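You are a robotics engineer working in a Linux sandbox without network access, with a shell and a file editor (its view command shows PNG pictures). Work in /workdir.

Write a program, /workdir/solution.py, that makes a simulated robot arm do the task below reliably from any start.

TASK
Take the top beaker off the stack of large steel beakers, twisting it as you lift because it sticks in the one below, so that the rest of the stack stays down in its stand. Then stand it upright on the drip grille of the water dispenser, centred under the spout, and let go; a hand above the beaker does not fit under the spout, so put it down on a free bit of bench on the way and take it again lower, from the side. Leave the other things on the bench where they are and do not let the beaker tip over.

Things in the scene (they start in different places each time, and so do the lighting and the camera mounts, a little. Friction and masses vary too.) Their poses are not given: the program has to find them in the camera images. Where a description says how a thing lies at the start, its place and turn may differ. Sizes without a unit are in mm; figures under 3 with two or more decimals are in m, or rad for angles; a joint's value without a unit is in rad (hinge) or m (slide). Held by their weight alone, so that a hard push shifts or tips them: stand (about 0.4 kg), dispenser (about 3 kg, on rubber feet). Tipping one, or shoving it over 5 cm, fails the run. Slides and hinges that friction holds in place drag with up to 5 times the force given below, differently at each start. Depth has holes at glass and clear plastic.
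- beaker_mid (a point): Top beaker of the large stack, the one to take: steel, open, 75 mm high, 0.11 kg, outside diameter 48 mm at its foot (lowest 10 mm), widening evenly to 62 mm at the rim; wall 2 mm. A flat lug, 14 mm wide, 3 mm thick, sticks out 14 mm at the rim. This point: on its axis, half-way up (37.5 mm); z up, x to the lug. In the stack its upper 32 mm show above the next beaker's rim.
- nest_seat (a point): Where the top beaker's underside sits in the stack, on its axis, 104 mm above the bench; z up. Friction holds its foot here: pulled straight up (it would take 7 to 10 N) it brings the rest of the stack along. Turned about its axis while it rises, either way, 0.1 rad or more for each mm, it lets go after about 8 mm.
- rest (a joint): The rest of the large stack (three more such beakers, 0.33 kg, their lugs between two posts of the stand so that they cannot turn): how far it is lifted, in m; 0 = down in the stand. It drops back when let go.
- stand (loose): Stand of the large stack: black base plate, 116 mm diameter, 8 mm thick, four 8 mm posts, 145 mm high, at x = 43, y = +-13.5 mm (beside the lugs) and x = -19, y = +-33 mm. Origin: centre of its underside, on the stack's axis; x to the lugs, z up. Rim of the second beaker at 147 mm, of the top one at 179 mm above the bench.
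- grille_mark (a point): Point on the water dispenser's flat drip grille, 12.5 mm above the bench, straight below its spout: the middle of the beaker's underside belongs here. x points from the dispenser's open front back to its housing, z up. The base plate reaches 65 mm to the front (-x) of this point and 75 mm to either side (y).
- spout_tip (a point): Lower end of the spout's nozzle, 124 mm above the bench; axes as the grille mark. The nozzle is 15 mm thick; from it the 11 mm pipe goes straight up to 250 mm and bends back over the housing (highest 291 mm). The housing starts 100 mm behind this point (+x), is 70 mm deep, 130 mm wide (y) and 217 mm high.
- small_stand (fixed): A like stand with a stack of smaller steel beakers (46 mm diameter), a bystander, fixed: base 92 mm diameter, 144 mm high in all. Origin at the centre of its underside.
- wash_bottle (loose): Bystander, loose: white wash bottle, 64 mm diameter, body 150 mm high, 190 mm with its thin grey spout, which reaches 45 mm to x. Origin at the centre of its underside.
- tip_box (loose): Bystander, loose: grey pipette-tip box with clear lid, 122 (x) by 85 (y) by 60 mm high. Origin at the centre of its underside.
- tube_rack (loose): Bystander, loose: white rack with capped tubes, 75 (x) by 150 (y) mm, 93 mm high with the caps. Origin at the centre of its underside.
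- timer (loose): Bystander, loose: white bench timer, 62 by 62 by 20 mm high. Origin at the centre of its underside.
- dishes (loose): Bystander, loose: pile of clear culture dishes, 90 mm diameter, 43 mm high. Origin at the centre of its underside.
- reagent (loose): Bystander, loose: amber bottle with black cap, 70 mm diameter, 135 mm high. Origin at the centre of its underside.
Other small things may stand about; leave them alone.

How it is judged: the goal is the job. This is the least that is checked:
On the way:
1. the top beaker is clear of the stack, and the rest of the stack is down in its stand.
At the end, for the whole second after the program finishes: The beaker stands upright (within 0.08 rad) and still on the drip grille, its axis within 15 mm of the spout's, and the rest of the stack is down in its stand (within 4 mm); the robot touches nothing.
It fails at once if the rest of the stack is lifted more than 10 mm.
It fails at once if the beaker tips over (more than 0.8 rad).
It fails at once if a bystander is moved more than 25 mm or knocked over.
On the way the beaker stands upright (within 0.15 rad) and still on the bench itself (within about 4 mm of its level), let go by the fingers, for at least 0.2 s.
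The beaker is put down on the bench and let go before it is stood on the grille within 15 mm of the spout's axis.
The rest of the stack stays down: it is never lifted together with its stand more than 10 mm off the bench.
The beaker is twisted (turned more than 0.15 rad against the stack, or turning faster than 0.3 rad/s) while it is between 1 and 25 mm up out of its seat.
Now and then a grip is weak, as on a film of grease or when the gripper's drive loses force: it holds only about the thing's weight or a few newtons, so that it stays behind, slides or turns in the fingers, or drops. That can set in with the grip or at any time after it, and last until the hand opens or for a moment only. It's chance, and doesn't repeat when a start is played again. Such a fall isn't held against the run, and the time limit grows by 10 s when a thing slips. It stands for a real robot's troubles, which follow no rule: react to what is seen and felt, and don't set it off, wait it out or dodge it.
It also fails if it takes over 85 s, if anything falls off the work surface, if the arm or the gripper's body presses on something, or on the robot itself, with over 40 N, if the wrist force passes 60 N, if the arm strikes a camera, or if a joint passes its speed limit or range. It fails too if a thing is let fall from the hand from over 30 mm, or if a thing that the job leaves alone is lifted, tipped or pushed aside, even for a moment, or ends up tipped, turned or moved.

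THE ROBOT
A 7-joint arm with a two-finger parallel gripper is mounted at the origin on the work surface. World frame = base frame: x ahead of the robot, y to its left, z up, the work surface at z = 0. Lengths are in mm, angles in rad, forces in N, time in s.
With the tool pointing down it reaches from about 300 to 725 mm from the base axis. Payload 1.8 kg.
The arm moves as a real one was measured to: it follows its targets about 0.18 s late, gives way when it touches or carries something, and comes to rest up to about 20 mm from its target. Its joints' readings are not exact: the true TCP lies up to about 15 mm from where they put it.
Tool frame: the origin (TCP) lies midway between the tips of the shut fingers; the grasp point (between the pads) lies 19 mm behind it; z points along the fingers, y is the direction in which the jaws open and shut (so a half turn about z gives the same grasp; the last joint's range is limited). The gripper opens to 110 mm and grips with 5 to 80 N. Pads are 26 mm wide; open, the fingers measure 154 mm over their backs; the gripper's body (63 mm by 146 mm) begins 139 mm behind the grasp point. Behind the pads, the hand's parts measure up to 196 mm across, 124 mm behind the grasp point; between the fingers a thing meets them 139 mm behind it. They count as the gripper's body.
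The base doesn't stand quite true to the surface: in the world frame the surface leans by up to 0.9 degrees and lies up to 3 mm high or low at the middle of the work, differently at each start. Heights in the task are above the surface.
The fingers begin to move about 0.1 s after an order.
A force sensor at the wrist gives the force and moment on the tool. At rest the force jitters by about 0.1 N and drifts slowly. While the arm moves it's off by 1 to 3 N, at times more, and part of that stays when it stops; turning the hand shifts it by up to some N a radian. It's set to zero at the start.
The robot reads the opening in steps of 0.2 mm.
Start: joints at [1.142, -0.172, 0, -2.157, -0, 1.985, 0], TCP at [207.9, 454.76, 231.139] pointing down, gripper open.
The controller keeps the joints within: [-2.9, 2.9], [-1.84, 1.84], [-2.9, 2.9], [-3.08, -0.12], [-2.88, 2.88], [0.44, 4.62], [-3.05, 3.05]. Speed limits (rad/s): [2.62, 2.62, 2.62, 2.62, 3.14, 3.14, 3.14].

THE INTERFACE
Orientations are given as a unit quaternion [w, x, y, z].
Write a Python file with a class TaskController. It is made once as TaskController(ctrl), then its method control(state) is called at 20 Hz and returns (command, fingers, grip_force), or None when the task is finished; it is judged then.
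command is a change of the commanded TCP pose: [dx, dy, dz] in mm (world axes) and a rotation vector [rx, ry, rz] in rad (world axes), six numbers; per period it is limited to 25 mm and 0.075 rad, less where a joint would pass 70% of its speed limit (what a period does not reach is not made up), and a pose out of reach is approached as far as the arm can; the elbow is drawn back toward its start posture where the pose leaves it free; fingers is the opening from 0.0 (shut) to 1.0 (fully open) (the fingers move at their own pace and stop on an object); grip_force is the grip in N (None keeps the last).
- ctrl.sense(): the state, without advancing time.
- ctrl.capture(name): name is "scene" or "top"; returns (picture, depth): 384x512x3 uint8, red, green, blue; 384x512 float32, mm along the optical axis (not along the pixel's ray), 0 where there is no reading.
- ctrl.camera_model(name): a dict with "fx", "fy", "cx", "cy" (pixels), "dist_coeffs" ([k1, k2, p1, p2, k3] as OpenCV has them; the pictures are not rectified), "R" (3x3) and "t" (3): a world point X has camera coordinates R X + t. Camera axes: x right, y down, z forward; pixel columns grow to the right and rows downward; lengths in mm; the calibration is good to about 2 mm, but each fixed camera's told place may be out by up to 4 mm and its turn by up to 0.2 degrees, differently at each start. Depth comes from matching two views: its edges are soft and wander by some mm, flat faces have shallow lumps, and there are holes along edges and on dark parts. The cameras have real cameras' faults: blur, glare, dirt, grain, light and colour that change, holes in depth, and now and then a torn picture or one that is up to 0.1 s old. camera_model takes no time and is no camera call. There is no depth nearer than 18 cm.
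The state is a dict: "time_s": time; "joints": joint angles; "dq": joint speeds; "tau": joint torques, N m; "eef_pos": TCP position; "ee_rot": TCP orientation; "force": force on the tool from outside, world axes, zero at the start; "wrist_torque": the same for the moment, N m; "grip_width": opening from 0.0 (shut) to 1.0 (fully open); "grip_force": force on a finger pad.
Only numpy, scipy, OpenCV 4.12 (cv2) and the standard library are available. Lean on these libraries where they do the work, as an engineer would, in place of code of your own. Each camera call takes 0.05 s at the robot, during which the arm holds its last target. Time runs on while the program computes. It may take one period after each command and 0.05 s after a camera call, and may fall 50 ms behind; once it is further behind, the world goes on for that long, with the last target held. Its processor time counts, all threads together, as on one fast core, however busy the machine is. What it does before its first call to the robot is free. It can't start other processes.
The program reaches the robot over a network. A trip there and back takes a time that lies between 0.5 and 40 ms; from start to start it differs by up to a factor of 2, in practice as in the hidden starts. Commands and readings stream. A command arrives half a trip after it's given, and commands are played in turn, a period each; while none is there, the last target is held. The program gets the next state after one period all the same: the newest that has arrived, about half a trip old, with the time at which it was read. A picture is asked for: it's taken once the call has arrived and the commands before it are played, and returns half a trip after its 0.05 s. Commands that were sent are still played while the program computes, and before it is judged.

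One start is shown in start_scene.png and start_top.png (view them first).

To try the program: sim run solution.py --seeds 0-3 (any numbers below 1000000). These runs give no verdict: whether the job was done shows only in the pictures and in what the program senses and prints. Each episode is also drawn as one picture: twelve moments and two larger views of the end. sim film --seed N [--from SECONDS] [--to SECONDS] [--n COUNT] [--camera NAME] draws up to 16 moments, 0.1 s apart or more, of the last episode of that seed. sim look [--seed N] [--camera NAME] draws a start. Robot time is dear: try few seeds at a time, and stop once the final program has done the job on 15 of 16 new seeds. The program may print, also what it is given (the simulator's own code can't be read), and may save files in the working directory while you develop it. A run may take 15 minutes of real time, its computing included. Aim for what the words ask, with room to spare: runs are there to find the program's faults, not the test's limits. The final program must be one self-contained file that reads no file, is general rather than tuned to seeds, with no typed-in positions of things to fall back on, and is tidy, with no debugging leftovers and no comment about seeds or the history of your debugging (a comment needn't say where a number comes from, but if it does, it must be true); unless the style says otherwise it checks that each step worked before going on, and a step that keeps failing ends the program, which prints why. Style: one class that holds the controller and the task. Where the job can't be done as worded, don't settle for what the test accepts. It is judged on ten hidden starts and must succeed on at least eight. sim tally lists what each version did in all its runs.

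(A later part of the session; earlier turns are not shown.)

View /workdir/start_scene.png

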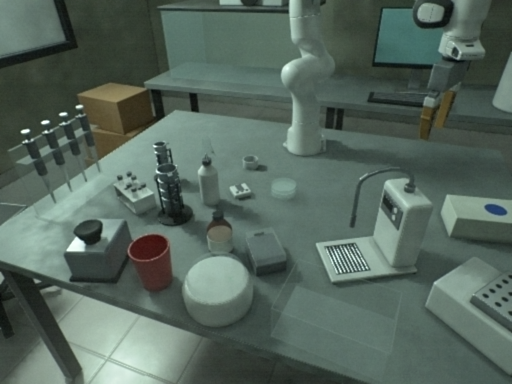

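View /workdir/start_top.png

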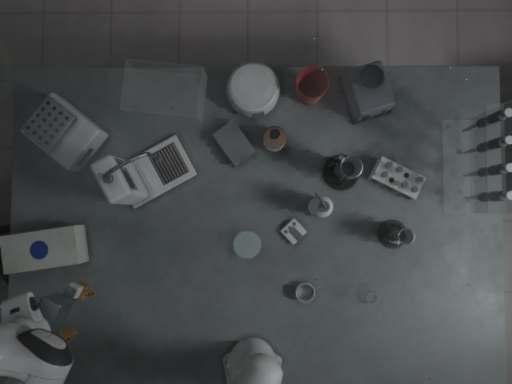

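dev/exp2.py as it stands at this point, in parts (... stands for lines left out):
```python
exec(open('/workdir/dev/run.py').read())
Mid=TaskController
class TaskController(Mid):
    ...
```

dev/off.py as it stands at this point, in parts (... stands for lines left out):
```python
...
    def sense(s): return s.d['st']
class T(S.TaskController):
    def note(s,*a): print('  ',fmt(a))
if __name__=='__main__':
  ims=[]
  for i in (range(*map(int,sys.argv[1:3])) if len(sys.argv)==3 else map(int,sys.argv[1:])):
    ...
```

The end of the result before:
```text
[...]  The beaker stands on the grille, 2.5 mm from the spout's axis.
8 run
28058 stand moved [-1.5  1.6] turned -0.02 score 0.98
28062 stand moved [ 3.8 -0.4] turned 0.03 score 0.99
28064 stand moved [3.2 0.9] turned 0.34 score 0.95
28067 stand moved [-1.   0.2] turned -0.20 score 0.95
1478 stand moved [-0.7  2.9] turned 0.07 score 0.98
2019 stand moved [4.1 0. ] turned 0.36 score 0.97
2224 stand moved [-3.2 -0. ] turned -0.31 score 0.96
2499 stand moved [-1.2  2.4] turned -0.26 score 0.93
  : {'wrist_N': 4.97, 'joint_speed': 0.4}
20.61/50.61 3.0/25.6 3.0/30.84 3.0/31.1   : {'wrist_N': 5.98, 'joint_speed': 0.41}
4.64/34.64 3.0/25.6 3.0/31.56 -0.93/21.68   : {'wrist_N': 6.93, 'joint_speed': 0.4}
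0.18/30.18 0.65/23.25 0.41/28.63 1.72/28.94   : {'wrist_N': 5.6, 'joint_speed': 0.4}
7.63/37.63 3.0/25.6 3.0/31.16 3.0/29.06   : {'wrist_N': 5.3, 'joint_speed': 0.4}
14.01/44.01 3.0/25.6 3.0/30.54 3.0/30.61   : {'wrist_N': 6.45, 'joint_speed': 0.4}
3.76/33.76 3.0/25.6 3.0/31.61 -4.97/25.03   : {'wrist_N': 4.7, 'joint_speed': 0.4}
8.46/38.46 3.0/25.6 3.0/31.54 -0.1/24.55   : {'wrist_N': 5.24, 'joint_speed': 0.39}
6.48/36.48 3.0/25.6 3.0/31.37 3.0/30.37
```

```bash
cd /workdir; cp solution.py dev/v1.py; cat > solution.py <<'E'
"""Take the top beaker off the stack and stand it under the water dispenser's spout.

Poses are found by fitting rendered models to the depth images. The hand is fitted in the
same way, which removes the error of the joint readings. All poses are in the bench frame
(the world frame, levelled so that the bench is z = 0); units are mm, rad, N and s.
A beaker's "foot" is the middle of its underside.
"""
import itertools

import cv2
import numpy as np
from scipy import ndimage
from scipy.spatial import ConvexHull
from scipy.spatial.transform import Rotation

PERIOD = 0.05
UP = np.array([0.0, 0.0, 1.0])
NO_Z = np.array([1.0, 1.0, 0.0])

# The arm: modified Denavit-Hartenberg rows (a, d, alpha), the last one reaching to the TCP.
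LINKS = ((0, 333, 0), (0, 0, -np.pi / 2), (0, 316, np.pi / 2), (82.5, 0, np.pi / 2),
         (-82.5, 384, -np.pi / 2), (0, 0, np.pi / 2), (88, 348.3, np.pi / 2))
JOINTS_LOW = np.array([-2.9, -1.84, -2.9, -3.08, -2.88, 0.44, -3.05])
JOINTS_HIGH = np.array([2.9, 1.84, 2.9, -0.12, 2.88, 4.62, 3.05])
# Share of each of the last commands, newest first, that the arm has yet to carry out.
LAG = np.array([1, 1, 0.85, 0.62, 0.42, 0.26, 0.15, 0.08, 0.04, 0.02, 0.01])
# Spheres (link, x, y, z, radius) that stand for the forearm, the wrist and the gripper's body.
ARM_SPHERES = ((3, 0, 0, 0, 90), (4, 0, 0, -260, 70), (4, 0, 50, -130, 65), (4, 0, 0, 0, 65), (4, 0, 80, 0, 58),
               (6, 0, 0, -370, 58), (6, 0, 0, -320, 52), (6, 0, 0, -268, 50), (6, 55, 55, -268, 36),
               *((6, x, y, z, 18) for x in (-14, 14) for y in (-61, -20, 20, 61) for z in (-170, -216)))
# Spheres (distance outside the pad, z, radius) that stand for a finger.
FINGER_SPHERES = ((8, -12, 16), (11, -40, 17), (16, -72, 20), (20, -104, 22), (28, -136, 21))
STROKE, PAD_DEPTH = 110.0, 19.0

# The things.
BEAKER_HEIGHT, SEAT_HEIGHT, REST_HEIGHT, GRILLE_HEIGHT = 75.0, 104.0, 147.0, 12.5
PIPE = np.array([(0, 0, 124), (0, 0, 250), (20, 0, 275), (68, 0, 286), (115, 0, 275), (135, 0, 250),
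                 (135, 0, 217)], float)
LOW_CLEAR_THINGS = ((90, 90, 43), (85, 122, 60))    # dishes and tip box: width, length, height

# The grips and moves.
TOP_GRIP_HEIGHT = 55.0                              # fingertips above the foot
SIDE_GRIP_HEIGHT = 33.0                             # grasp point above the foot
TOP_GRIP_WIDTH, SIDE_GRIP_WIDTH = 59.0, 53.0        # openings at which the pads press on the beaker
SIDE_PITCHES = np.radians([28, 35, 42, 49, 56])     # fingers below the horizontal
SIDE_SWINGS = np.radians(np.arange(10, 101, 7.5))   # fingers turned from pointing away from the base
OPENING, GRIP_FORCE = 90.0, 35.0
STAND_OFF = 90.0                                    # length of the open fingers' approach from the side
ENTRY = 65.0                                        # length of the beaker's level approach to the spout
CARRY_HEIGHT = 30.0                                 # foot above the bench on the way to the spout
TWIST_SWING, TWIST_RATE = 0.4, 1.3                  # amplitude and peak rate of the twisting
TWIST_SPEED, TWIST_RISE = 4.0, 12.0                 # rate and height of the lift meanwhile
CENTRED = 9.0                                       # farthest the beaker may be seen from the spout's axis
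ATTEMPTS = 4

# The obstacle map and the cameras.
CELL, MAP_ORIGIN, MAP_SHAPE = 8.0, np.array([-100.0, -640.0, 0.0]), (122, 166, 46)
DEPTH_BLUR = 1.3                                    # pixels
GOOD_FIT, FAIR_FIT = 0.8, 0.65                      # shares of a model's pixels that agree with the depth


class TaskController:
    """The task is a generator that yields one command a period.

    A step returns False when the beaker is not where it should be, and is then tried again;
    what cannot be mended raises RuntimeError, which ends the program.
    """

    def __init__(self, ctrl):
        cv2.setNumThreads(1)
        self.beaker_shape = self._beaker_shape()
        self.stack_shape = self._stack_shape()
        self.dispenser_shape = self._dispenser_shape()
        self.ctrl = ctrl
        self.cams = {name: self._camera(ctrl.camera_model(name)) for name in ("top", "scene")}
        self.state = None
        self.tilt, self.offset = np.eye(3), np.zeros(3)         # from the joint readings to the bench frame
        self.ref_pos = self.ref_rot = self.sent = None          # where the hand should be; the last commands
        self.opening = STROKE
        self.held = None                                        # the opening at which the beaker was gripped
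        self.stack = self.dispenser = self.beaker = None        # (position, rotation)
        self.distance = self.free = None                        # the obstacle map
        self.lookout = self.lookout_offset = None               # the start, where the arm hides nothing
        self.spot = self.pick = self.dock = None                # the plan: foot, and (rotation, joints) twice
        self.job = self._job()

    def control(self, state):
        self.state = state
        try:
            command = next(self.job, None)
        except RuntimeError as error:
            print(f"Stopped at {state['time_s']:.1f} s: {error}.")
            return None
        return None if command is None else (command, self.opening / STROKE, GRIP_FORCE)

    # ------------------------------------------------------------------ the task

    def _job(self):
        """Do what suits where the beaker is; after a mishap, look for it and go on from there."""
        self._survey()
        for _ in range(ATTEMPTS):
            ready = not self._in_stack() and self._plan_regrasp(self.beaker[0])
            ready = ready or (yield from self._move_to_bench())
            if not (ready and (yield from self._move_to_grille())):
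                yield from self._recover()
            miss = np.linalg.norm(self.beaker[0] - self._grille_mark())
            if miss < CENTRED:
                print(f"The beaker stands on the grille, {miss:.1f} mm from the spout's axis.")
                return
        raise RuntimeError(f"the beaker was not under the spout after {ATTEMPTS} tries")

    def _survey(self):
        """Level and align the cameras, find the things and map the bench."""
        views = self._look(frames=5)
        plane = np.mean([self._level(self.cams[name], views[name]) for name in views], axis=0)
        self.tilt, self.offset = Rotation.from_rotvec([-plane[1], plane[0], 0]).as_matrix(), -plane[2] * UP
        self._reset_reference()
        self.dispenser, self.stack = self._find_dispenser(views), self._find_stack(views)
        self._align_cameras(views)
        self.beaker = (self.stack[0] + SEAT_HEIGHT * UP, self.stack[1])
        self._calibrate_hand(views)
        self.lookout, self.lookout_offset = (self.ref_pos, self.ref_rot, np.array(self.state["joints"])), self.offset
        self._map_obstacles(views)

    def _move_to_bench(self):
        """Take the beaker from above and stand it on a free bit of bench."""
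        if not self._plan_regrasp():
            raise RuntimeError("found no free bit of bench with a clear way under the spout")
        foot, lug = self.beaker
        grip_pos = foot + TOP_GRIP_HEIGHT * UP
        rot, joints = self._top_pose(grip_pos, self._heading(lug), wrist=0.0)
        if not self._in_stack() and self._clearance(self._arm_spheres(self._frames(joints[None]), OPENING))[0] < 8:
            raise RuntimeError("the beaker stands too close to something to be taken")
        self.opening = OPENING
        yield from self._travel(grip_pos + 55 * UP, rot, joints, avoid=foot)
        yield from self._settle(4.0)
        self._calibrate_hand(self._look(["scene"]))
        yield from self._move(grip_pos + 33 * UP, rot)
        yield from self._settle(2.5)
        yield from self._move(grip_pos, rot, speed=45)
        yield from self._settle(1.2)
        if not (yield from self._grasp(TOP_GRIP_WIDTH)) or (self._in_stack() and not (yield from self._twist_out())):
            return False

        # The readings' error at the spot lies between those measured here and at the lookout.
        here, there = (np.linalg.norm((pos - self.spot) * NO_Z) for pos in (self.ref_pos, self.lookout[0]))
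        self._shift_offset((self.lookout_offset - self.offset) * NO_Z * here / (here + there))
        pos = self.spot + (TOP_GRIP_HEIGHT + 20) * UP
        rot, joints = self._top_pose(pos, self._heading(self.pick[0]), wrist=0.5 * self.state["joints"][6])
        if not (yield from self._while(self._holding, self._travel(pos, rot, joints))):
            return False
        if not (yield from self._set_down(0.0)):
            return False
        self.beaker = (self.spot, rot)
        yield from self._move(self.ref_pos * NO_Z + (BEAKER_HEIGHT + 35) * UP, speed=70)
        return True

    def _twist_out(self):
        """Twist the beaker loose and out of its seat, and lift it clear of the stack.

        The stand turns on the bench about as easily as the beaker does in its seat. So the first twist
        is made while pressing down, and the lift twists to and fro, which leaves the stand much as it was.
        """
        start, rest = self.ref_pos, (yield from self._mean_force())
        while self.state["force"][2] - rest[2] < 3.5 and self.ref_pos[2] > start[2] - 16:
            yield from self._step(self.ref_pos - 1.2 * UP, self.ref_rot, NO_Z)
        loosen = self._yaw(np.copysign(TWIST_SWING, self.state["joints"][6]))
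        yield from self._move(self.ref_pos, loosen @ self.ref_rot, gain=NO_Z)
        yield from self._hold(0.15, NO_Z)
        yield from self._move(start + 3 * UP, speed=50, gain=NO_Z)

        middle, pull, waited = self.ref_rot, 0.0, 0.0
        for time in np.arange(PERIOD, 10, PERIOD):
            risen = self._pose()[0][2] - start[2]
            if risen > TWIST_RISE or not self._firm():
                break
            pull += 0.4 * (rest[2] - self.state["force"][2] - pull)
            speed = 12.0 if risen < 0.7 and pull < 2.5 else TWIST_SPEED     # first take up the arm's slack
            if risen > 7 and pull > 2.7 and waited < 2:                     # the rest may be coming along
                speed, waited = 0.0, waited + PERIOD
            turn = self._yaw(TWIST_SWING * np.sin(TWIST_RATE / TWIST_SWING * time))
            yield from self._step(self.ref_pos + speed * PERIOD * UP, turn @ middle, NO_Z)
        yield from self._hold(0.3, NO_Z)
        self.ref_pos = np.r_[self.ref_pos[:2], self._pose()[0][2]]

        # A beaker that has let go gets no heavier when it is lifted further.
        rest = yield from self._mean_force()
        loose = lambda: self._firm() and rest[2] - self.state["force"][2] < 2.0
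        if risen < TWIST_RISE or not (yield from self._while(loose, self._move(self.ref_pos + 9 * UP, speed=12))):
            return False
        clear = start * NO_Z + (REST_HEIGHT + TOP_GRIP_HEIGHT + 33) * UP
        return (yield from self._while(self._firm, self._move(clear, speed=70)))

    def _move_to_grille(self):
        """Take the beaker low, from the side, stand it under the spout and look at the result."""
        rot, joints = self.pick
        back = STAND_OFF * rot[:, 2]
        self.opening = OPENING
        yield from self._travel(self._side_grip(self.beaker[0], rot) - back, rot, joints, avoid=self.beaker[0])
        yield from self._settle(4.0)
        views = self._look()
        self._calibrate_hand(views)
        if not self._see_beaker(views, self.beaker[0]):
            return False
        grip_pos = self._side_grip(self.beaker[0], rot)
        yield from self._move(grip_pos - 0.75 * back, rot)
        yield from self._settle(3.0, seconds=0.6)
        yield from self._move(grip_pos, rot, speed=60)
        yield from self._settle(1.5)
        if not (yield from self._grasp(SIDE_GRIP_WIDTH)):
            return False
        if not (yield from self._while(self._firm, self._bring_under_spout())):
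            return False

        views = self._look()
        self._calibrate_hand(views)
        foot, _, score = self._fit_beaker(views, self._foot_in_hand(), spread_z=5)
        foot = foot if score > GOOD_FIT else self._foot_in_hand()
        yield from self._move((self._pose()[0] + self._grille_mark() - foot) * NO_Z + self.ref_pos * UP)
        yield from self._settle(1.5)
        if not (yield from self._set_down(GRILLE_HEIGHT)):
            return False
        yield from self._back_off()
        return self._see_beaker(self._look(), self._grille_mark())

    def _bring_under_spout(self):
        rot, joints = self.dock
        over = self._side_grip(self.dispenser[0] + CARRY_HEIGHT * UP, rot)
        yield from self._move(self.ref_pos + (CARRY_HEIGHT - self.beaker[0][2]) * UP, speed=50)
        yield from self._settle(6.0, seconds=0.4)
        yield from self._travel(over - ENTRY * self._yaw(self._heading(rot))[:, 0], rot, joints)
        yield from self._settle(5.0, seconds=0.6)
        yield from self._move(over, rot, speed=90)
        yield from self._settle(2.5)

    def _recover(self):
        """Put the beaker down if it is still in the hand, let go, and find it again."""
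        print(f"At {self.state['time_s']:.1f} s the beaker slipped or was not where it should be; looking for it.")
        foot = self._foot_in_hand()
        if self._holding() and self._points_down(self.ref_rot):
            yield from self._set_down(self.beaker[0][2])
        elif self._holding():
            if self._ground(self.ref_pos - self._side_grip(0, self.ref_rot)) is None:
                above = self._side_grip(self.beaker[0] * NO_Z + CARRY_HEIGHT * UP, self.pick[0])
                yield from self._while(self._holding, self._travel(above, *self.pick))
            yield from self._settle(3.0, seconds=0.5)
            foot = self._foot_in_hand()
            yield from self._set_down(self._ground(foot) or 0.0)
        elif self.opening == OPENING:
            foot = None
        if foot is not None:
            yield from self._let_go()
            yield from self._back_off()
            if not self._points_down(self.ref_rot) and self._see_beaker(self._look(), foot):
                return
        yield from self._travel(*self.lookout)
        yield from self._settle(10.0, seconds=0.6)
        self._shift_offset(self.lookout_offset - self.offset)
        self._find_beaker(self._look(frames=5))

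    def _in_stack(self):
        return self.beaker[0][2] > SEAT_HEIGHT / 2

    def _grille_mark(self):
        return self.dispenser[0] + GRILLE_HEIGHT * UP

    def _ground(self, foot, margin=30):
        """Height of the bench or the dispenser's plate under a foot; None at an edge or by another thing."""
        x, y, _ = (foot - self.dispenser[0]) @ self.dispenser[1]
        if -65 + margin < x < 100 - margin and abs(y) < 75 - margin:
            return GRILLE_HEIGHT
        cell = (foot - MAP_ORIGIN)[:2, None] / CELL
        return 0.0 if ndimage.map_coordinates(self.free, cell, order=1)[0] > margin else None

    # ------------------------------------------------------------------ gripping and letting go

    def _grasp(self, width):
        """Close slowly; when one finger touches first, move the hand over instead of pushing."""
        jaw = self.ref_rot[:, 1]
        for _ in range(3):
            rest = yield from self._mean_force()
            push = 0.0
            while abs(push) < 0.7 and self.state["grip_force"] < 2 and self.opening > width - 8:
                self.opening -= 0.9
                yield from self._hold(PERIOD, gain=0)
                push = (self.state["force"] - rest) @ jaw
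            gap = (self._width() - width) / 2
            if abs(push) < 0.7 or gap < 2.5:
                break
            self.opening = self._width() + 2
            yield from self._move(self.ref_pos + np.sign(push) * min(gap - 0.5, 6) * jaw)
            yield from self._settle(0.8, seconds=1.0)
        self.opening = 0.0
        yield from self._hold(0.4, gain=0)
        self._reset_reference()
        self.held = self._width() if abs(self._width() - width) < 6 else None
        return self._firm()

    def _holding(self):
        return self.held is not None and self._width() > 40

    def _firm(self):
        """The grip has its force, and the tapered beaker has not slid in it."""
        return self._holding() and self.state["grip_force"] > GRIP_FORCE / 2 and abs(self._width() - self.held) < 1.5

    def _foot_in_hand(self):
        pos, rot = self._pose()
        return pos - (TOP_GRIP_HEIGHT * UP if self._points_down(rot) else self._side_grip(0, rot))

    def _set_down(self, ground):
        """Lower the beaker until the wrist feels it stand, or the fingers slide down it, and let go."""
        yield from self._settle(3.0, seconds=0.6)
        rest = yield from self._mean_force()
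        pressed, lowest = 0, self.ref_pos[2] - (self._foot_in_hand()[2] - ground) - 35
        while pressed < 2 and self._foot_in_hand()[2] > ground - 12:
            if not self._holding():
                return False
            if self.ref_pos[2] < lowest:
                raise RuntimeError("the hand does not go down")
            height = self._foot_in_hand()[2] - ground
            yield from self._step(self.ref_pos - (2.0 if height > 32 else 0.9) * UP, self.ref_rot, NO_Z)
            pressed = pressed + 1 if height < 32 and self.state["force"][2] - rest[2] > 2.0 else 0
        yield from self._step(self.ref_pos + 3 * UP, self.ref_rot, gain=0)
        yield from self._hold(0.2, gain=0)
        yield from self._let_go()
        return True

    def _let_go(self):
        self.held, self.opening = None, OPENING
        for _ in range(round(2 / PERIOD)):
            yield from self._hold(PERIOD, gain=0)
            if self._width() > OPENING - 2:
                self._reset_reference()
                return
        raise RuntimeError("the fingers do not open")

    def _back_off(self):
        """Draw the open fingers off the beaker, along their length."""
        start, along = self.ref_pos, self.ref_rot[:, 2]
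        yield from self._move(start - 40 * along, speed=45)
        yield from self._move(start - STAND_OFF * along, speed=100)
        yield from self._hold(0.3)

    def _mean_force(self, periods=4):
        readings = []
        for _ in range(periods):
            yield from self._hold(PERIOD, gain=0)
            readings.append(self.state["force"])
        return np.mean(readings, axis=0)

    # ------------------------------------------------------------------ moving

    def _pose(self):
        rot = Rotation.from_quat(self.state["ee_rot"], scalar_first=True).as_matrix()
        return self.tilt @ self.state["eef_pos"] + self.offset, self.tilt @ rot

    def _width(self):
        return self.state["grip_width"] * STROKE

    def _reset_reference(self):
        self.ref_pos, self.ref_rot = self._pose()
        self.sent = np.zeros((len(LAG), 6))

    def _shift_offset(self, shift):
        """Correct the joint readings without moving the hand."""
        self.offset, self.ref_pos = self.offset + shift, self.ref_pos + shift

    def _error(self):
        pos, rot = self._pose()
        return np.r_[self.ref_pos - pos, Rotation.from_matrix(self.ref_rot @ rot.T).as_rotvec()]

    def _step(self, pos, rot, gain=1.0):
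        """One period: move the reference and trim away the error that the arm's lag does not explain.

        `gain` scales the trimming, for all axes or for x, y and z; it is 0 for an axis in contact.
        """
        under_way = LAG @ self.sent
        move = np.r_[pos - self.ref_pos, Rotation.from_matrix(rot @ self.ref_rot.T).as_rotvec()]
        gains = np.r_[np.ones(3) * gain, np.ones(3) * np.max(gain)] * 0.35 / (1 + np.linalg.norm(under_way[:3]) / 15)
        command = move + gains * (self._error() - under_way)
        self.ref_pos, self.ref_rot = pos, rot
        self.sent = np.vstack([command, self.sent[:-1]])
        yield np.r_[command[:3] @ self.tilt, command[3:] @ self.tilt]
        if np.linalg.norm(self.state["force"]) > 25:
            raise RuntimeError("the hand pressed on something")

    def _hold(self, seconds, gain=1.0):
        for _ in range(round(seconds / PERIOD)):
            yield from self._step(self.ref_pos, self.ref_rot, gain)

    def _settle(self, tolerance, seconds=1.5):
        """Wait, for at most `seconds`, until the hand is still and within `tolerance` of its reference."""
        calm = 0
        for _ in range(round(seconds / PERIOD)):
            yield from self._hold(PERIOD)
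            still = np.abs(self.state["dq"]).max() < 0.02
            calm = calm + 1 if still and np.linalg.norm(self._error()[:3]) < tolerance else 0
            if calm == 2:
                return

    def _move(self, pos, rot=None, speed=120.0, gain=1.0):
        """Straight move with a soft start and stop."""
        start, start_rot = self.ref_pos, self.ref_rot
        turn = np.zeros(3) if rot is None else Rotation.from_matrix(rot @ start_rot.T).as_rotvec()
        count = round((0.25 + max(np.linalg.norm(pos - start) / speed, np.linalg.norm(turn))) / PERIOD)
        pace = np.minimum(np.minimum(np.arange(count) + 1, count - np.arange(count)), 6)
        for share in np.cumsum(pace) / pace.sum():
            turned = Rotation.from_rotvec(share * turn).as_matrix() @ start_rot
            yield from self._step(start + share * (pos - start), turned, gain)

    def _travel(self, pos, rot, joints, avoid=None):
        """Long move: rise, swing the joints over, come down."""
        for step_pos, step_rot in zip(*self._route(pos, rot, joints, avoid)):
            yield from self._step(step_pos, step_rot)

    @staticmethod
    def _while(condition, commands):
        """Play a move for as long as a condition holds, and tell whether it got to its end."""
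        for command in commands:
            yield command
            if not condition():
                return False
        return True

    # ------------------------------------------------------------------ kinematics

    @staticmethod
    def _yaw(angle):
        return Rotation.from_rotvec(UP * angle).as_matrix()

    @staticmethod
    def _heading(rot):
        """Direction on the bench in which a tilted hand points, or else that of the x axis."""
        x, y = rot[:2, 2] if abs(rot[2, 2]) < 0.95 else rot[:2, 0]
        return np.arctan2(y, x)

    @staticmethod
    def _points_down(rot):
        return rot[2, 2] < -0.95

    @staticmethod
    def _hand_rot(heading, pitch):
        """Hand with level jaws, pointing along `heading` and `pitch` below the horizontal."""
        angles = np.stack(np.broadcast_arrays(heading, pitch - np.pi / 2, np.pi), axis=-1)
        return Rotation.from_euler("ZYX", angles).as_matrix()

    @staticmethod
    def _side_grip(foot, rot):
        """TCP for the side grip on a beaker at `foot`."""
        return foot + SIDE_GRIP_HEIGHT * UP + PAD_DEPTH * rot[..., 2]

    @staticmethod
    def _frames(joints):
        """Link frames (n, 7, 4, 4) for joint angles (n, 7)."""
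        frames = [np.eye(4)]
        for (a, d, alpha), c, s in zip(LINKS, np.cos(joints.T), np.sin(joints.T)):
            ca, sa = np.cos(alpha), np.sin(alpha)
            link = np.zeros((len(joints), 4, 4))
            link[:, :3, :2] = np.array([[c, -s], [s * ca, c * ca], [s * sa, c * sa]]).transpose(2, 0, 1)
            link[:, :, 2:] = [[0, a], [-sa, -sa * d], [ca, ca * d], [0, 1]]
            frames.append(frames[-1] @ link)
        return np.stack(frames[1:], axis=1)

    def _solve(self, pos, rot, joints, rounds):
        """Joint angles for poses (n), with the elbow upright, and their margins to the joint limits."""
        for _ in range(rounds):
            frames = self._frames(joints)
            tip, axes = frames[:, 6, :3, 3], frames[:, :, :3, 2]
            jac = np.dstack([np.cross(axes, tip[:, None] - frames[:, :, :3, 3]) / 400, axes])
            jac[:, 2] = 0
            miss = rot @ frames[:, 6, :3, :3].transpose(0, 2, 1)
            error = np.c_[(pos - tip) / 400, Rotation.from_matrix(miss).as_rotvec()]
            step = (jac @ np.linalg.solve(jac.transpose(0, 2, 1) @ jac + 1e-3 * np.eye(6), error[..., None]))[..., 0]
            joints = joints + step / np.maximum(1, np.abs(step).max(axis=1, keepdims=True) / 0.5)
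        margin = np.minimum(joints - JOINTS_LOW, JOINTS_HIGH - joints).min(axis=1)
        return joints, np.where(np.abs(error).max(axis=1) < 0.01, margin, -1.0)

    def _top_pose(self, pos, heading, wrist):
        """Rotation and joints of a hand pointing down, its x axis along +-heading, the last joint near `wrist`."""
        bearing = np.arctan2(pos[1], pos[0])
        last = wrist + (bearing - heading - wrist + np.pi / 2) % np.pi - np.pi / 2
        rot = self._hand_rot(bearing - last, np.pi / 2)
        joints, margin = self._solve(pos[None], rot[None], np.array([[bearing, 0, 0, -2, 0, 2, last]]), 10)
        if margin[0] < 0.05:
            raise RuntimeError("the beaker is out of reach")
        return rot, joints[0]

    # ------------------------------------------------------------------ planning

    def _plan_regrasp(self, foot=None):
        """Choose the hand's directions at the beaker and at the spout; False if there is no way.

        The beaker stands at `foot`, or else a free bit of bench is chosen for it as well.
        The flatter the hand, the more room around it and the shorter the way, the better.
        """
        mark = self._grille_mark()
        spots = self._free_spots(mark) if foot is None else foot[None]
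        best = np.inf
        for pitch, side in itertools.product(SIDE_PITCHES, (1, -1)):
            base = 150 * pitch ** 2 + 40 * (side < 0)
            if base >= best or not len(spots):
                continue
            _, dock_rots, dock_joints, cost = self._side_options(mark[None], side * SIDE_SWINGS, pitch, ENTRY)
            dock = cost.argmin()
            base += cost[dock]
            if base >= best:
                continue
            feet, rots, joints, cost = self._side_options(spots, side * SIDE_SWINGS[2::2], pitch, 0.0)
            cost += base + 0.1 * np.linalg.norm(feet - mark, axis=1) + 8 * abs(joints - dock_joints[dock]).max(axis=1)
            if foot is None:    # the hand that puts the beaker down from above needs room too
                room = self._clearance((feet[:, None] + np.outer([190, 250], UP), 98))
                cost += np.where(room > 5, np.maximum(30 - room, 0), np.inf)
            pick = cost.argmin()
            if cost[pick] < best:
                best, self.spot = cost[pick], feet[pick]
                self.pick, self.dock = (rots[pick], joints[pick]), (dock_rots[dock], dock_joints[dock])
        return best < np.inf

    def _free_spots(self, mark):
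        """The free places within easy reach that are nearest to `mark`."""
        spots = np.argwhere(self.free[::3, ::3] > 72) * 3 * CELL + MAP_ORIGIN[:2]
        spots = np.c_[spots, np.zeros(len(spots))]
        reach, way = np.linalg.norm(spots, axis=1), np.linalg.norm(spots - mark, axis=1)
        usable = (reach > 310) & (reach < 660) & (way < 450)
        return spots[usable][np.argsort(way[usable])[:60]]

    def _side_options(self, feet, swings, pitch, entry):
        """Side grips on beakers at `feet`, turned by `swings` from radial: feet, rotations, joints and costs.

        Each is checked with the open fingers at the beaker and drawn back, and carrying it `entry` back.
        """
        index, swing = (a.ravel() for a in np.meshgrid(np.arange(len(feet)), swings))
        foot, side = feet[index], np.sign(swing)
        bearing = np.arctan2(foot[:, 1], foot[:, 0])
        rot = self._hand_rot(bearing + swing, pitch) * (-1, -1, 1)  # the half turn keeps the last joint mid-range
        pos, along = self._side_grip(foot, rot), rot[..., 2]
        carried = (foot - entry * along / np.cos(pitch)) * NO_Z + CARRY_HEIGHT * UP
        joints = np.tile([0, 0.25, 0, -2.4, 0, 2.25, 0], (len(foot), 1))
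        joints[:, 0], joints[:, 4], joints[:, 6] = bearing - 0.35 * side, side * (2.7 - 1.2 * abs(swing)), 0.5 * side
        margin, room = np.inf, 10 + self._clearance(self._beaker_spheres(carried))
        for target, opening, rounds in ((pos, OPENING, 8), (pos - STAND_OFF * along, OPENING, 4),
                                        (self._side_grip(carried, rot), SIDE_GRIP_WIDTH, 4)):
            joints, spare = self._solve(target, rot, joints, rounds)
            margin = np.minimum(margin, np.minimum(spare, np.pi - 0.2 - joints[:, 5]))  # the wrist is singular at pi
            room = np.minimum(room, self._clearance(self._arm_spheres(self._frames(joints), opening)))
        cost = 0.1 * np.maximum(45 - room, 0) ** 2 + 200 * np.maximum(0.45 - margin, 0)
        return foot, rot, joints, np.where((margin > 0.15) & (room > 8), cost, np.inf)

    def _route(self, pos, rot, joints, avoid):
        """Poses, a period apart, of the lowest clear route; `avoid` is the foot of a standing beaker."""
        start, span = np.array(self.state["joints"]), joints - self.state["joints"]
        line = self._frames(start + np.linspace(0, 1, 11)[:, None] * span)[:, 6]
        turning = Rotation.from_matrix(line[1:, :3, :3] @ line[:-1, :3, :3].transpose(0, 2, 1)).magnitude().max()
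        sliding = np.linalg.norm(np.diff(line[:, :2, 3], axis=0), axis=1).max()
        swing_time = max(10 * sliding / 280, 10 * turning / 1.1, np.abs(span).max() / 1.1, PERIOD)
        ends = np.array([self.ref_pos, pos])
        end_turns = Rotation.from_matrix([self.ref_rot @ line[0, :3, :3].T, rot @ line[-1, :3, :3].T]).as_rotvec()
        side_carry = self.held and not self._points_down(rot)       # this one goes in a straight line
        best = (-np.inf,)
        for level in ends[:, 2].max() + np.arange(0, 261, 20):
            times = np.cumsum([0.4, (level - ends[0, 2]) / 200, swing_time, (level - ends[1, 2]) / 200])
            clock = np.arange(0, times[-1] + 0.45, PERIOD)
            share, height = (ndimage.gaussian_filter1d(np.interp(clock, times, knots), 3, mode="nearest", radius=8)
                             for knots in ((0, 0, 1, 1), (ends[0, 2], level, level, ends[1, 2])))
            frames = self._frames(start + share[:, None] * span)
            blend, turns = np.c_[1 - share, share], frames[:, 6, :3, :3]
            path = blend @ ends if side_carry else frames[:, 6, :3, 3] + blend @ (ends - line[[0, -1], :3, 3])
            path[:, 2] = height
            frames[:, :, :3, 3] += (path - frames[:, 6, :3, 3])[:, None]
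            centres, radii = self._arm_spheres(frames, self.held or self.opening)
            room = self._clearance((centres, radii))
            if self.held:
                feet = path - (self._side_grip(0, turns) if side_carry else TOP_GRIP_HEIGHT * UP)
                room = np.minimum(room, self._clearance(self._beaker_spheres(feet)))
            if avoid is not None:
                room = np.minimum(room, (np.linalg.norm(centres - avoid - 45 * UP, axis=2) - radii - 45).min(axis=1))
            spare = room.min() - min(20 if side_carry else 30, room[0] - 3, room[-1] - 3)
            if spare > best[0]:
                best = (spare, room.min(), path, Rotation.from_rotvec(blend @ end_turns).as_matrix() @ turns)
            if spare >= 0:
                break
        if best[0] < 0 and best[1] < 8:
            raise RuntimeError("found no clear route")
        return best[2:]

    @staticmethod
    def _arm_spheres(frames, opening):
        """Centres (n, k, 3) and radii (k) of the spheres that stand for the arm."""
        fingers = [(6, 0, side * (opening / 2 + out), z, r) for out, z, r in FINGER_SPHERES for side in (-1, 1)]
        table = np.array([*ARM_SPHERES, *fingers])
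        links = frames[:, table[:, 0].astype(int)]
        return (links[..., :3, :3] @ table[:, 1:4, None])[..., 0] + links[..., :3, 3], table[:, 4]

    @staticmethod
    def _beaker_spheres(feet):
        return feet[:, None] + np.outer([24, 58], UP), np.array([32, 42])

    def _clearance(self, spheres):
        """Least distance from each of n sets of spheres to the things on the bench."""
        centres, radii = spheres
        cells = np.moveaxis((centres - MAP_ORIGIN) / CELL, -1, 0)
        distance = ndimage.map_coordinates(self.distance, cells, order=1, mode="nearest")
        return (np.hypot(distance, np.maximum(cells[2] - MAP_SHAPE[2], 0) * CELL) - radii).min(axis=-1)

    def _map_obstacles(self, views):
        """Distance to the nearest thing in space (self.distance) and on the bench (self.free)."""
        cam, depth = self.cams["top"], views["top"]
        robot, rays = self._robot_mask(), cam["rays"] @ cam["rot"]
        seen = self._points(cam, depth)
        seen[..., 2] = cv2.medianBlur(np.nan_to_num(seen[..., 2]).astype(np.float32), 3)
        points = [seen[np.isfinite(depth) & ~robot & (abs(seen[..., 2]) > 8)]]

        def at_height(mask, z):
            return cam["eye"] + rays[mask] * (z - cam["eye"][2]) / rays[mask][:, 2:]

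        def heights(points):
            cells = ((points[:, :2] - MAP_ORIGIN[:2]) / CELL).round().astype(int)
            inside = ((cells >= 0) & (cells < MAP_SHAPE[:2])).all(axis=1)
            grid = np.zeros(MAP_SHAPE[:2])
            np.maximum.at(grid, tuple(cells[inside].T), abs(points[inside, 2]))
            return grid

        # A clear thing leaves a hole in depth; it counts as tall unless its outline tells what it is.
        holes, count = ndimage.label(ndimage.binary_opening(np.isnan(depth), np.ones((5, 5))) & ~robot)
        for hole in (holes == label for label in range(1, count + 1)):
            size = sorted(cv2.minAreaRect(at_height(hole, 50)[:, :2].astype(np.float32))[1])
            tall = next((z for *outline, z in LOW_CLEAR_THINGS if np.allclose(size, outline, atol=10)), 140)
            points += [at_height(hole, z) for z in np.linspace(20, tall, 3)]
        points = np.vstack(points)

        height = heights(points[points[:, 2] > 0])
        cells = np.moveaxis(np.indices(MAP_SHAPE[:2]), 0, -1) * CELL + MAP_ORIGIN[:2]
        height[np.linalg.norm(cells - self.stack[0][:2], axis=2) < 50] = REST_HEIGHT
        x, y = np.moveaxis((cells - self.dispenser[0][:2]) @ self.dispenser[1][:2, :2], -1, 0)
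        height[(x > -72) & (x < 180) & (abs(y) < 82)] = GRILLE_HEIGHT
        height[(x > 96) & (x < 174) & (abs(y) < 69)] = 217
        unseen = heights(at_height(robot, 1)) + heights(points[points[:, 2] < -50])
        self.free = ndimage.distance_transform_edt(height + unseen == 0) * CELL

        solid = np.arange(MAP_SHAPE[2]) * CELL < np.where(height > 15, height + CELL / 2, 0)[..., None]
        pipe = np.vstack([np.linspace(a, b, 20) for a, b in zip(PIPE, PIPE[1:])]) @ self.dispenser[1].T
        solid[tuple(((pipe + self.dispenser[0] - MAP_ORIGIN) / CELL).round().astype(int).T)] = True
        self.distance = (ndimage.distance_transform_edt(~solid) - 0.3) * CELL

    def _robot_mask(self):
        """The pixels of the top camera that may show the robot."""
        cam = self.cams["top"]
        centres, radii = self._arm_spheres(self._frames(np.array([self.state["joints"]])), self._width())
        centres, radii = np.vstack([centres[0], np.outer([50, 200, 350], UP)]), np.r_[radii, 120, 100, 110]
        mask = np.zeros(cam["rays"].shape[:2], np.uint8)
        for pixel, distance, radius in zip(*self._project(cam, centres), radii):
            cv2.circle(mask, pixel.astype(int).tolist(), int((radius + 30) * cam["lens"][0, 0] / distance), 1, -1)
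        return mask > 0

    # ------------------------------------------------------------------ finding the things

    def _find_dispenser(self, views):
        """The housing's top gives a first guess, and the pipe tells which side is its front."""
        p = self._points(self.cams["top"], views["top"])
        high = (p[..., 2] > 195) & (p[..., 2] < 295) & (np.hypot(p[..., 0], p[..., 1]) > 250)
        high = ndimage.binary_closing(high, iterations=2).astype(np.uint8)
        disc = cv2.getStructuringElement(cv2.MORPH_ELLIPSE, (13, 13))
        labels, count = ndimage.label(cv2.morphologyEx(high, cv2.MORPH_OPEN, disc))
        for label in range(1, count + 1):
            lid = p[(labels == label) & (abs(p[..., 2] - 212) < 15)][:, :2]
            if len(lid) < 200:
                continue
            centre, (short, long) = lid.mean(axis=0), np.linalg.eigh(np.cov(lid.T))[1].T
            along, across = (p[..., :2] - centre) @ short, (p[..., :2] - centre) @ long
            pipe = (abs(across) < 25) & (abs(along) > 55) & (abs(along) < 150) & (p[..., 2] > 130) & (p[..., 2] < 300)
            yaw = np.arctan2(short[1], short[0]) + np.pi * (along[pipe].sum() > 0)
            for turn in (0, 0.15, -0.15, np.pi):
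                rot = self._yaw(yaw + turn)
                pos, rot, score = self._fit({"top": views["top"]}, self.dispenser_shape,
                                            np.r_[centre, 0] - 135 * rot[:, 0], rot, (15, 15, 0, 0, 0, 0.1), fine=1)
                if score > 0.87:
                    return pos, rot
        raise RuntimeError("did not find the dispenser")

    def _find_stack(self, views):
        top, shape, pos = {"top": views["top"]}, self.stack_shape, self._find_cup(views, SEAT_HEIGHT)
        fits = [self._fit(top, shape, pos, self._yaw(angle), (10, 10, 0, 0, 0, 0.4), fine=1, stages=(2, 1))
                for angle in np.arange(6) * np.pi / 3]
        pos = max(fits, key=lambda fit: fit[2])[0]
        rot = self._best_yaw(top, shape, pos)
        pos, rot, score = self._fit(top, shape, pos, rot, (10, 10, 0, 0, 0, 0.3), stages=(1.5, 0.8))
        if score < FAIR_FIT:
            raise RuntimeError("did not find the stack")
        return pos, rot

    def _find_cup(self, views, floor):
        """The place on the bench above which the top view looks most like a beaker with its foot at `floor`."""
        cam, middle = self.cams["top"], floor + 35
        p = self._points(cam, views["top"])
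        height = np.nan_to_num(p[..., 2], nan=middle).astype(np.float32)
        radius = np.hypot(*np.mgrid[-12:13, -12:13]) * (cam["eye"][2] - middle) / cam["lens"][0, 0]
        misfit = sum(cv2.filter2D(np.minimum(abs(height - level), 50), -1, mask / mask.sum())
                     for mask, level in ((radius < 13, floor + 3), (abs(radius - 27) < 3, floor + 50)))
        reach = np.hypot(p[..., 0], p[..., 1])
        misfit[~((reach > 250) & (reach < 800))] = np.inf
        ray = p.reshape(-1, 3)[misfit.argmin()] - cam["eye"]
        return (cam["eye"] + ray * (middle - cam["eye"][2]) / ray[2]) * NO_Z

    def _find_beaker(self, views):
        """After a mishap the beaker may still be in the stack, or stand on the bench or the dispenser."""
        full, rest = (self._fit(views, shape, *self.stack, (8, 8, 0, 0, 0, 0.3))
                      for shape in (self.stack_shape, self.stack_shape[:-2]))
        self.stack = max(full, rest, key=lambda fit: fit[2])[:2]
        if full[2] > rest[2]:
            foot, rot, score = self._fit_beaker(views, self.stack[0] + SEAT_HEIGHT * UP, spread_z=5)
            if score > FAIR_FIT:
                self.beaker = (foot, rot)
                return
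        if not self._see_beaker(views, self._find_cup(views, 0)):
            raise RuntimeError("the beaker is not standing upright anywhere in view")

    def _see_beaker(self, views, near):
        """Check that the beaker stands upright near a place, on the bench or the dispenser, and note where."""
        foot, rot, score = self._fit_beaker(views, near * NO_Z + (self._ground(near, margin=0) or 0.0) * UP)
        if score > GOOD_FIT:
            self.beaker = (foot, rot)
        return score > GOOD_FIT

    def _fit_beaker(self, views, foot, spread_z=0):
        """Pose of the upright beaker near `foot`, and how well it fits."""
        others = self._fixtures() + [(self._hand_shape(), *self._pose())]
        foot, _, score = self._fit(views, self.beaker_shape[:1], foot, np.eye(3), (10, 10, spread_z, 0, 0, 0), others)
        return foot, self._best_yaw(views, self.beaker_shape, foot, others), score

    def _fixtures(self):
        return [(self.stack_shape[:-2], *self.stack), (self.dispenser_shape, *self.dispenser)]

    def _align_cameras(self, views):
        """Shift the scene camera until it agrees with the top one, then refit the things."""
        scene = {"scene": views["scene"]}
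        for shape, (pos, rot), weight in ((self.dispenser_shape, self.dispenser, 1.0),
                                          (self.stack_shape, self.stack, 0.5)):
            seen, _, score = self._fit(scene, shape, pos, rot, (6, 6, 0, 0, 0, 0), fine=1, stages=(3, 1.5, 0.8))
            if score > GOOD_FIT:
                self.cams["scene"]["eye"] -= weight * (seen - pos)
        self.dispenser = self._fit(views, self.dispenser_shape, *self.dispenser, (4, 4, 0, 0, 0, 0.03),
                                   fine=1, stages=(0.8,))[:2]
        # Above the stack the hand is measured by the scene camera alone, so that view counts most here.
        self.stack = self._fit(scene, self.stack_shape, *self.stack, (2.5, 2.5, 0, 0, 0, 0), stages=(1, 0.8))[:2]

    def _calibrate_hand(self, views):
        """Correct the joint readings by where the cameras see the hand."""
        # The arm hides a hand that points down from the top camera.
        names = ["scene"] if self._points_down(self.ref_rot) else ["top", "scene"]
        others = self._fixtures() + ([] if self.held else [(self.beaker_shape, *self.beaker)])
        for _ in range(3):
            pos, rot = self._pose()
            seen, _, score = self._fit({name: views[name] for name in names}, self._hand_shape(), pos, rot,
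                                       (10, 10, 10, 0.007, 0.007, 0.007), others, fine=1)
            if score > FAIR_FIT and np.linalg.norm(seen - pos) < 30:
                self._shift_offset(seen - pos)
                return
            views = self._look(names, frames=5)
        raise RuntimeError("the cameras do not see the hand where it should be")

    # ------------------------------------------------------------------ models of the things

    @staticmethod
    def _solid(corners, cavity=None):
        """Convex body, from which the convex `cavity` is cut. A shape is a list of these."""
        corners = np.asarray(corners, float)
        faces = np.unique(ConvexHull(corners).equations.round(5), axis=0)
        return {"corners": corners, "faces": faces, "cavity": cavity}

    def _box(self, xs, ys, zs):
        return self._solid(list(itertools.product(xs, ys, zs)))

    def _round(self, profile, centre=(0, 0), sides=16, cavity=None):
        """Upright body of revolution through the (radius, z) pairs."""
        turn = np.arange(sides) * 2 * np.pi / sides
        ring = np.c_[np.cos(turn), np.sin(turn)] * 2 / (1 + np.cos(np.pi / sides))
        return self._solid([(*(centre + r * xy), z) for r, z in profile for xy in ring], cavity)

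    def _beaker_shape(self, z=0.0):
        """The cup and its lug."""
        inside = self._round([(21.3, z + 2), (29.1, z + 76)])
        return [self._round([(23.3, z), (31, z + 75)], cavity=inside), self._box((30, 45), (-7, 7), (z + 72, z + 75))]

    def _stack_shape(self):
        """The stand and its beakers; the last two solids are the top beaker."""
        posts = ((43, 13.5), (43, -13.5), (-19, 33), (-19, -33))
        stand = [self._round([(58, 0), (58, 8)])] + [self._round([(4, 0), (4, 145)], post, 6) for post in posts]
        return stand + [solid for z in np.linspace(8, SEAT_HEIGHT, 4) for solid in self._beaker_shape(z)]

    def _dispenser_shape(self):
        """The plate, the housing and the pipe; the origin is on the bench under the spout."""
        housing = [(x, y, z) for z, cut in ((12, 0), (210, 0), (217, 7)) for dx, dy in ((0, 8), (8, 0))
                   for x in (100 + cut + dx, 170 - cut - dx) for y in (-65 + cut + dy, 65 - cut - dy)]
        ball = 6.0 * np.vstack([np.eye(3), -np.eye(3)])
        pipe = [self._solid(np.vstack([a + ball, b + ball])) for a, b in zip(PIPE, PIPE[1:])]
        return [self._box((-65, 175), (-75, 75), (0, 12)), self._solid(housing), *pipe]

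    def _hand_shape(self):
        """The gripper at its present opening, in the tool frame."""
        shape = [self._box((-26, 26), (-73, 73), (-228, -158)), self._round([(31.5, -241), (31.5, -228)])]
        for side in (-1, 1):
            pad = side * self._width() / 2
            finger = [(x, y, z) for half, back, z in ((9, 3, 0), (12, 32, -80), (13, 39, -123))
                      for x in (-half, half) for y in (pad, pad + side * back)]
            shape += [self._solid(finger), self._box((-14.5, 14.5), (pad + side * 13, pad + side * 43), (-147, -123)),
                      self._box((-10, 10), (pad + side * 13, pad + side * 35), (-158, -147))]
        return shape

    # ------------------------------------------------------------------ cameras

    @staticmethod
    def _camera(model):
        lens = np.array([[model["fx"], 0, model["cx"]], [0, model["fy"], model["cy"]], [0, 0, 1]])
        dist, rot = np.array(model["dist_coeffs"], float), np.array(model["R"], float)
        pixels = np.dstack(np.meshgrid(np.arange(512.0), np.arange(384.0)))
        flat = cv2.undistortPoints(pixels.reshape(-1, 1, 2), lens, dist).reshape(pixels.shape)
        rays = np.dstack([flat, np.ones(flat.shape[:2])]).astype(np.float32)
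        return {"lens": lens, "dist": dist, "rays": rays, "rot": rot, "eye": -rot.T @ model["t"]}

    def _look(self, names=("top", "scene"), frames=3):
        """Median depth image of each camera, NaN where most frames have no reading."""
        views = {}
        for name in names:
            depths = np.array([self.ctrl.capture(name)[1] for _ in range(frames)])
            depths = np.sort(np.where(depths > 0, depths, np.inf), axis=0)
            count = np.isfinite(depths).sum(axis=0)
            middle = np.take_along_axis(depths, np.stack([np.maximum(count - 1, 0) // 2, count // 2]), axis=0)
            views[name] = np.where(2 * count > frames, middle.mean(axis=0), np.nan)
        self.state, self.sent = self.ctrl.sense(), np.zeros((len(LAG), 6))
        return views

    @staticmethod
    def _points(cam, depth):
        return (cam["rays"] * depth[..., None]) @ cam["rot"] + cam["eye"]

    @staticmethod
    def _project(cam, points):
        """Pixels and depths of points (n, 3)."""
        local = (points - cam["eye"]) @ cam["rot"].T
        return cv2.projectPoints(local, np.zeros(3), np.zeros(3), cam["lens"], cam["dist"])[0][:, 0], local[:, 2]

    def _level(self, cam, depth):
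        """Fit the bench's plane (slope in x, slope in y, height) and put the camera in the bench frame."""
        p = self._points(cam, depth)[::3, ::3].reshape(-1, 3)
        p = p[(p[:, 0] > 150) & (p[:, 0] < 750) & (abs(p[:, 1]) < 500) & (abs(p[:, 2]) < 30)]
        basis = np.c_[p[:, :2], np.ones(len(p))]
        plane = np.array([0, 0, np.median(p[:, 2])])
        for band in (12, 8, 5, 4, 4):
            near = abs(p[:, 2] - basis @ plane) < band
            plane = np.linalg.lstsq(basis[near], p[near, 2], rcond=None)[0]
        tilt = Rotation.from_rotvec([-plane[1], plane[0], 0]).as_matrix()
        cam["eye"], cam["rot"] = tilt @ (cam["eye"] - plane[2] * UP), cam["rot"] @ tilt.T
        return plane

    # ------------------------------------------------------------------ fitting models to depth

    @staticmethod
    def _render(cam, rays, shape, pos, rot):
        """Inverse depth of a shape along rays (3, n), 0 where they miss it."""
        eye, turn = np.r_[(cam["eye"] - pos) @ rot, 1], cam["rot"] @ rot

        def span(solid):
            gap = -solid["faces"] @ eye
            slopes = (solid["faces"][:, :3] @ turn.T / gap[:, None]).astype(np.float32)
            return (slopes[gap < 0] @ rays).min(axis=0), (slopes[gap > 0] @ rays).max(axis=0)

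        nearest = np.zeros(rays.shape[1], np.float32)
        for solid in shape:
            enter, leave = span(solid)
            if solid["cavity"]:
                hollow_enter, hollow_leave = span(solid["cavity"])
                enter = np.where((hollow_enter >= enter) & (hollow_leave <= enter), hollow_leave, enter)
            np.maximum(nearest, enter * (enter >= leave), out=nearest)
        return nearest

    def _window(self, cam, depth, shape, pos, rot, others, fine):
        """The depth around a shape, less what hides it, and a function that draws it as the camera would."""
        pixels, distance = self._project(cam, np.vstack([solid["corners"] for solid in shape]) @ rot.T + pos)
        u0, v0 = np.clip(pixels.min(axis=0) - 9, 0, (500, 372)).astype(int)
        u1, v1 = np.clip(pixels.max(axis=0) + 10, (u0 + 8, v0 + 8), (512, 384)).astype(int)
        grid = cv2.resize(cam["rays"][v0:v1, u0:u1], None, fx=fine, fy=fine)
        rays = np.ascontiguousarray(grid.reshape(-1, 3).T)
        far = distance.max() + 50
        seen = np.minimum(depth[v0:v1, u0:u1], far)
        behind = np.maximum(-(cam["rot"][:, 2] @ rays) / cam["eye"][2], 1 / (far + 300)).astype(np.float32)
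        for other in others:
            behind = np.maximum(behind, self._render(cam, rays, *other))
        # The camera blurs its depth, but not across large holes.
        read = (~ndimage.binary_opening(np.isnan(seen), np.ones((4, 4)))).astype(np.float32) + 1e-3
        share = cv2.GaussianBlur(read, (0, 0), DEPTH_BLUR)

        def draw(pos, rot):
            own = self._render(cam, rays, shape, pos, rot)
            image = np.maximum(own, behind).reshape(grid.shape[:2])
            image = cv2.resize(image, seen.shape[::-1], interpolation=cv2.INTER_AREA)
            image = share / cv2.GaussianBlur(image * read, (0, 0), DEPTH_BLUR)
            return np.minimum(image, far), (own > behind).reshape(grid.shape[:2])[::fine, ::fine]

        in_front = seen < ndimage.minimum_filter(draw(pos, rot)[0], 15) - 35
        return np.where(ndimage.binary_dilation(in_front, iterations=3), np.nan, seen), draw

    def _fit(self, views, shape, pos, rot, spread, others=(), fine=2, stages=(4, 2, 1, 0.8)):
        """Robust Gauss-Newton fit of a shape's pose; returns it and the share of pixels that agree.

        `spread` is the uncertainty of the first guess (x, y, z and the turns about them), 0 for fixed.
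        `others` are the (shape, pos, rot) of things nearby, `fine` the rays per pixel side;
        `stages` scale the tolerance, coarse to fine.
        """
        windows = [self._window(self.cams[name], depth, shape, pos, rot, others, fine) for name, depth in views.items()]
        free = np.flatnonzero(spread)
        prior = np.array(spread, float)[free] ** -2
        size = np.ptp(np.vstack([solid["corners"] for solid in shape])[:, :2], axis=0).max()
        steps = np.diag([1, 1, 1] + [2.5 / size] * 3)[free]

        def posed(x):
            return pos + x[:3], Rotation.from_rotvec(x[3:]).as_matrix() @ rot

        x = np.zeros(6)
        for slack in stages:
            slopes = [np.array([(draw(*posed(x + h))[0] - draw(*posed(x - h))[0]).ravel() / (2 * h.sum())
                                for h in steps]) for _, draw in windows]
            for _ in range(2):
                normal, pull, agree, total = np.diag(prior), -x[free] * prior, 0, 0
                for (seen, draw), jac in zip(windows, slopes):
                    drawn, covered = draw(*posed(x))
                    valid = np.isfinite(seen)
                    error = np.where(valid, seen - drawn, 0)
                    # Edges wander by about a pixel; neighbouring pixels err together, so each counts for less.
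                    sigma = slack * np.hypot(4, cv2.GaussianBlur(np.hypot(*np.gradient(drawn)), (0, 0), 0.8))
                    weight = valid / (sigma ** 2 + error ** 2 / 2) / 20
                    normal = normal + (jac * weight.ravel()) @ jac.T
                    pull = pull + jac @ (weight * error).ravel()
                    agree += (covered & valid & (abs(error) < 2 * sigma)).sum()
                    total += (covered & valid).sum()
                x[free] += np.linalg.solve(normal, pull)
        return (*posed(x), agree / max(total, 100))

    def _best_yaw(self, views, shape, pos, others=()):
        """The turn of a shape that suits the top view best."""
        seen, draw = self._window(self.cams["top"], views["top"], shape, pos, np.eye(3), others, 1)
        turns = [self._yaw(angle) for angle in np.arange(24) * np.pi / 12]
        return min(turns, key=lambda rot: np.nansum(np.minimum(abs(seen - draw(pos, rot)[0]), 60)))
E
python3 - <<'E'
hooks='''
def hook(cls):
    def wrap(name,show):
        f=getattr(cls,name)
        def g(s,*a,**k):
            r=f(s,*a,**k);m=show(s,a,r)
            if m is not None: s.note(name[1:],*m)
            return r
        setattr(cls,name,g)
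    wrap('_plan_regrasp',lambda s,a,r:(s.spot,np.degrees([np.arcsin(-s.dock[0][2,2]),s._heading(s.pick[0]),s._heading(s.dock[0])])) if r else ('none',))
    wrap('_fit_beaker',lambda s,a,r:(r[0],r[0]-a[1],s._heading(r[1]),r[2]))
    wrap('_shift_offset',lambda s,a,r:(a[0],getattr(s,'sc',0)))
    wrap('_fit',lambda s,a,r:setattr(s,'sc',r[2]))
    wrap('_find_stack',lambda s,a,r:(r[0],s._heading(r[1]),s.sc))
    wrap('_find_dispenser',lambda s,a,r:(r[0],s._heading(r[1]),s.sc))
    wrap('_route',lambda s,a,r:(r[0][:,2].max(),len(r[0])*.05))
hook(TaskController if 'TaskController' in globals() else T)
'''
open('dev/hooks.py','w').write(hooks)
s=open('dev/run.py').read()+"exec(open('/workdir/dev/hooks.py').read())\n";open('dev/run.py','w').write(s)
s=open('dev/off.py').read()
s=s[:s.index("if __name__")]+'''exec(open('/workdir/dev/hooks.py').read())
if __name__=='__main__':
  for i in range(*map(int,sys.argv[1:3])):
    d=load(i);t=T(C(d));t.state=d['st'];t._survey();assert t._plan_regrasp()
    p=t._points(t.cams['top'],t._look()['top']);r=np.linalg.norm(p[...,:2]-t.stack[0][:2],axis=2);m=(p[...,2]>165)&(r>55)
    print(i,'nearest tall',r[m].min().round())
'''
open('dev/off.py','w').write(s)
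E
export OMP_NUM_THREADS=1 OPENBLAS_NUM_THREADS=1; for a in 0 12 24 36; do python3 dev/off.py $a $((a+12)) > /tmp/off$a 2>&1 & done; wait; cat /tmp/off{0,12,24,36} | paste - - - - - | sed 's/  */ /g; s/find_//g'; awk 'length>120' solution.py
```

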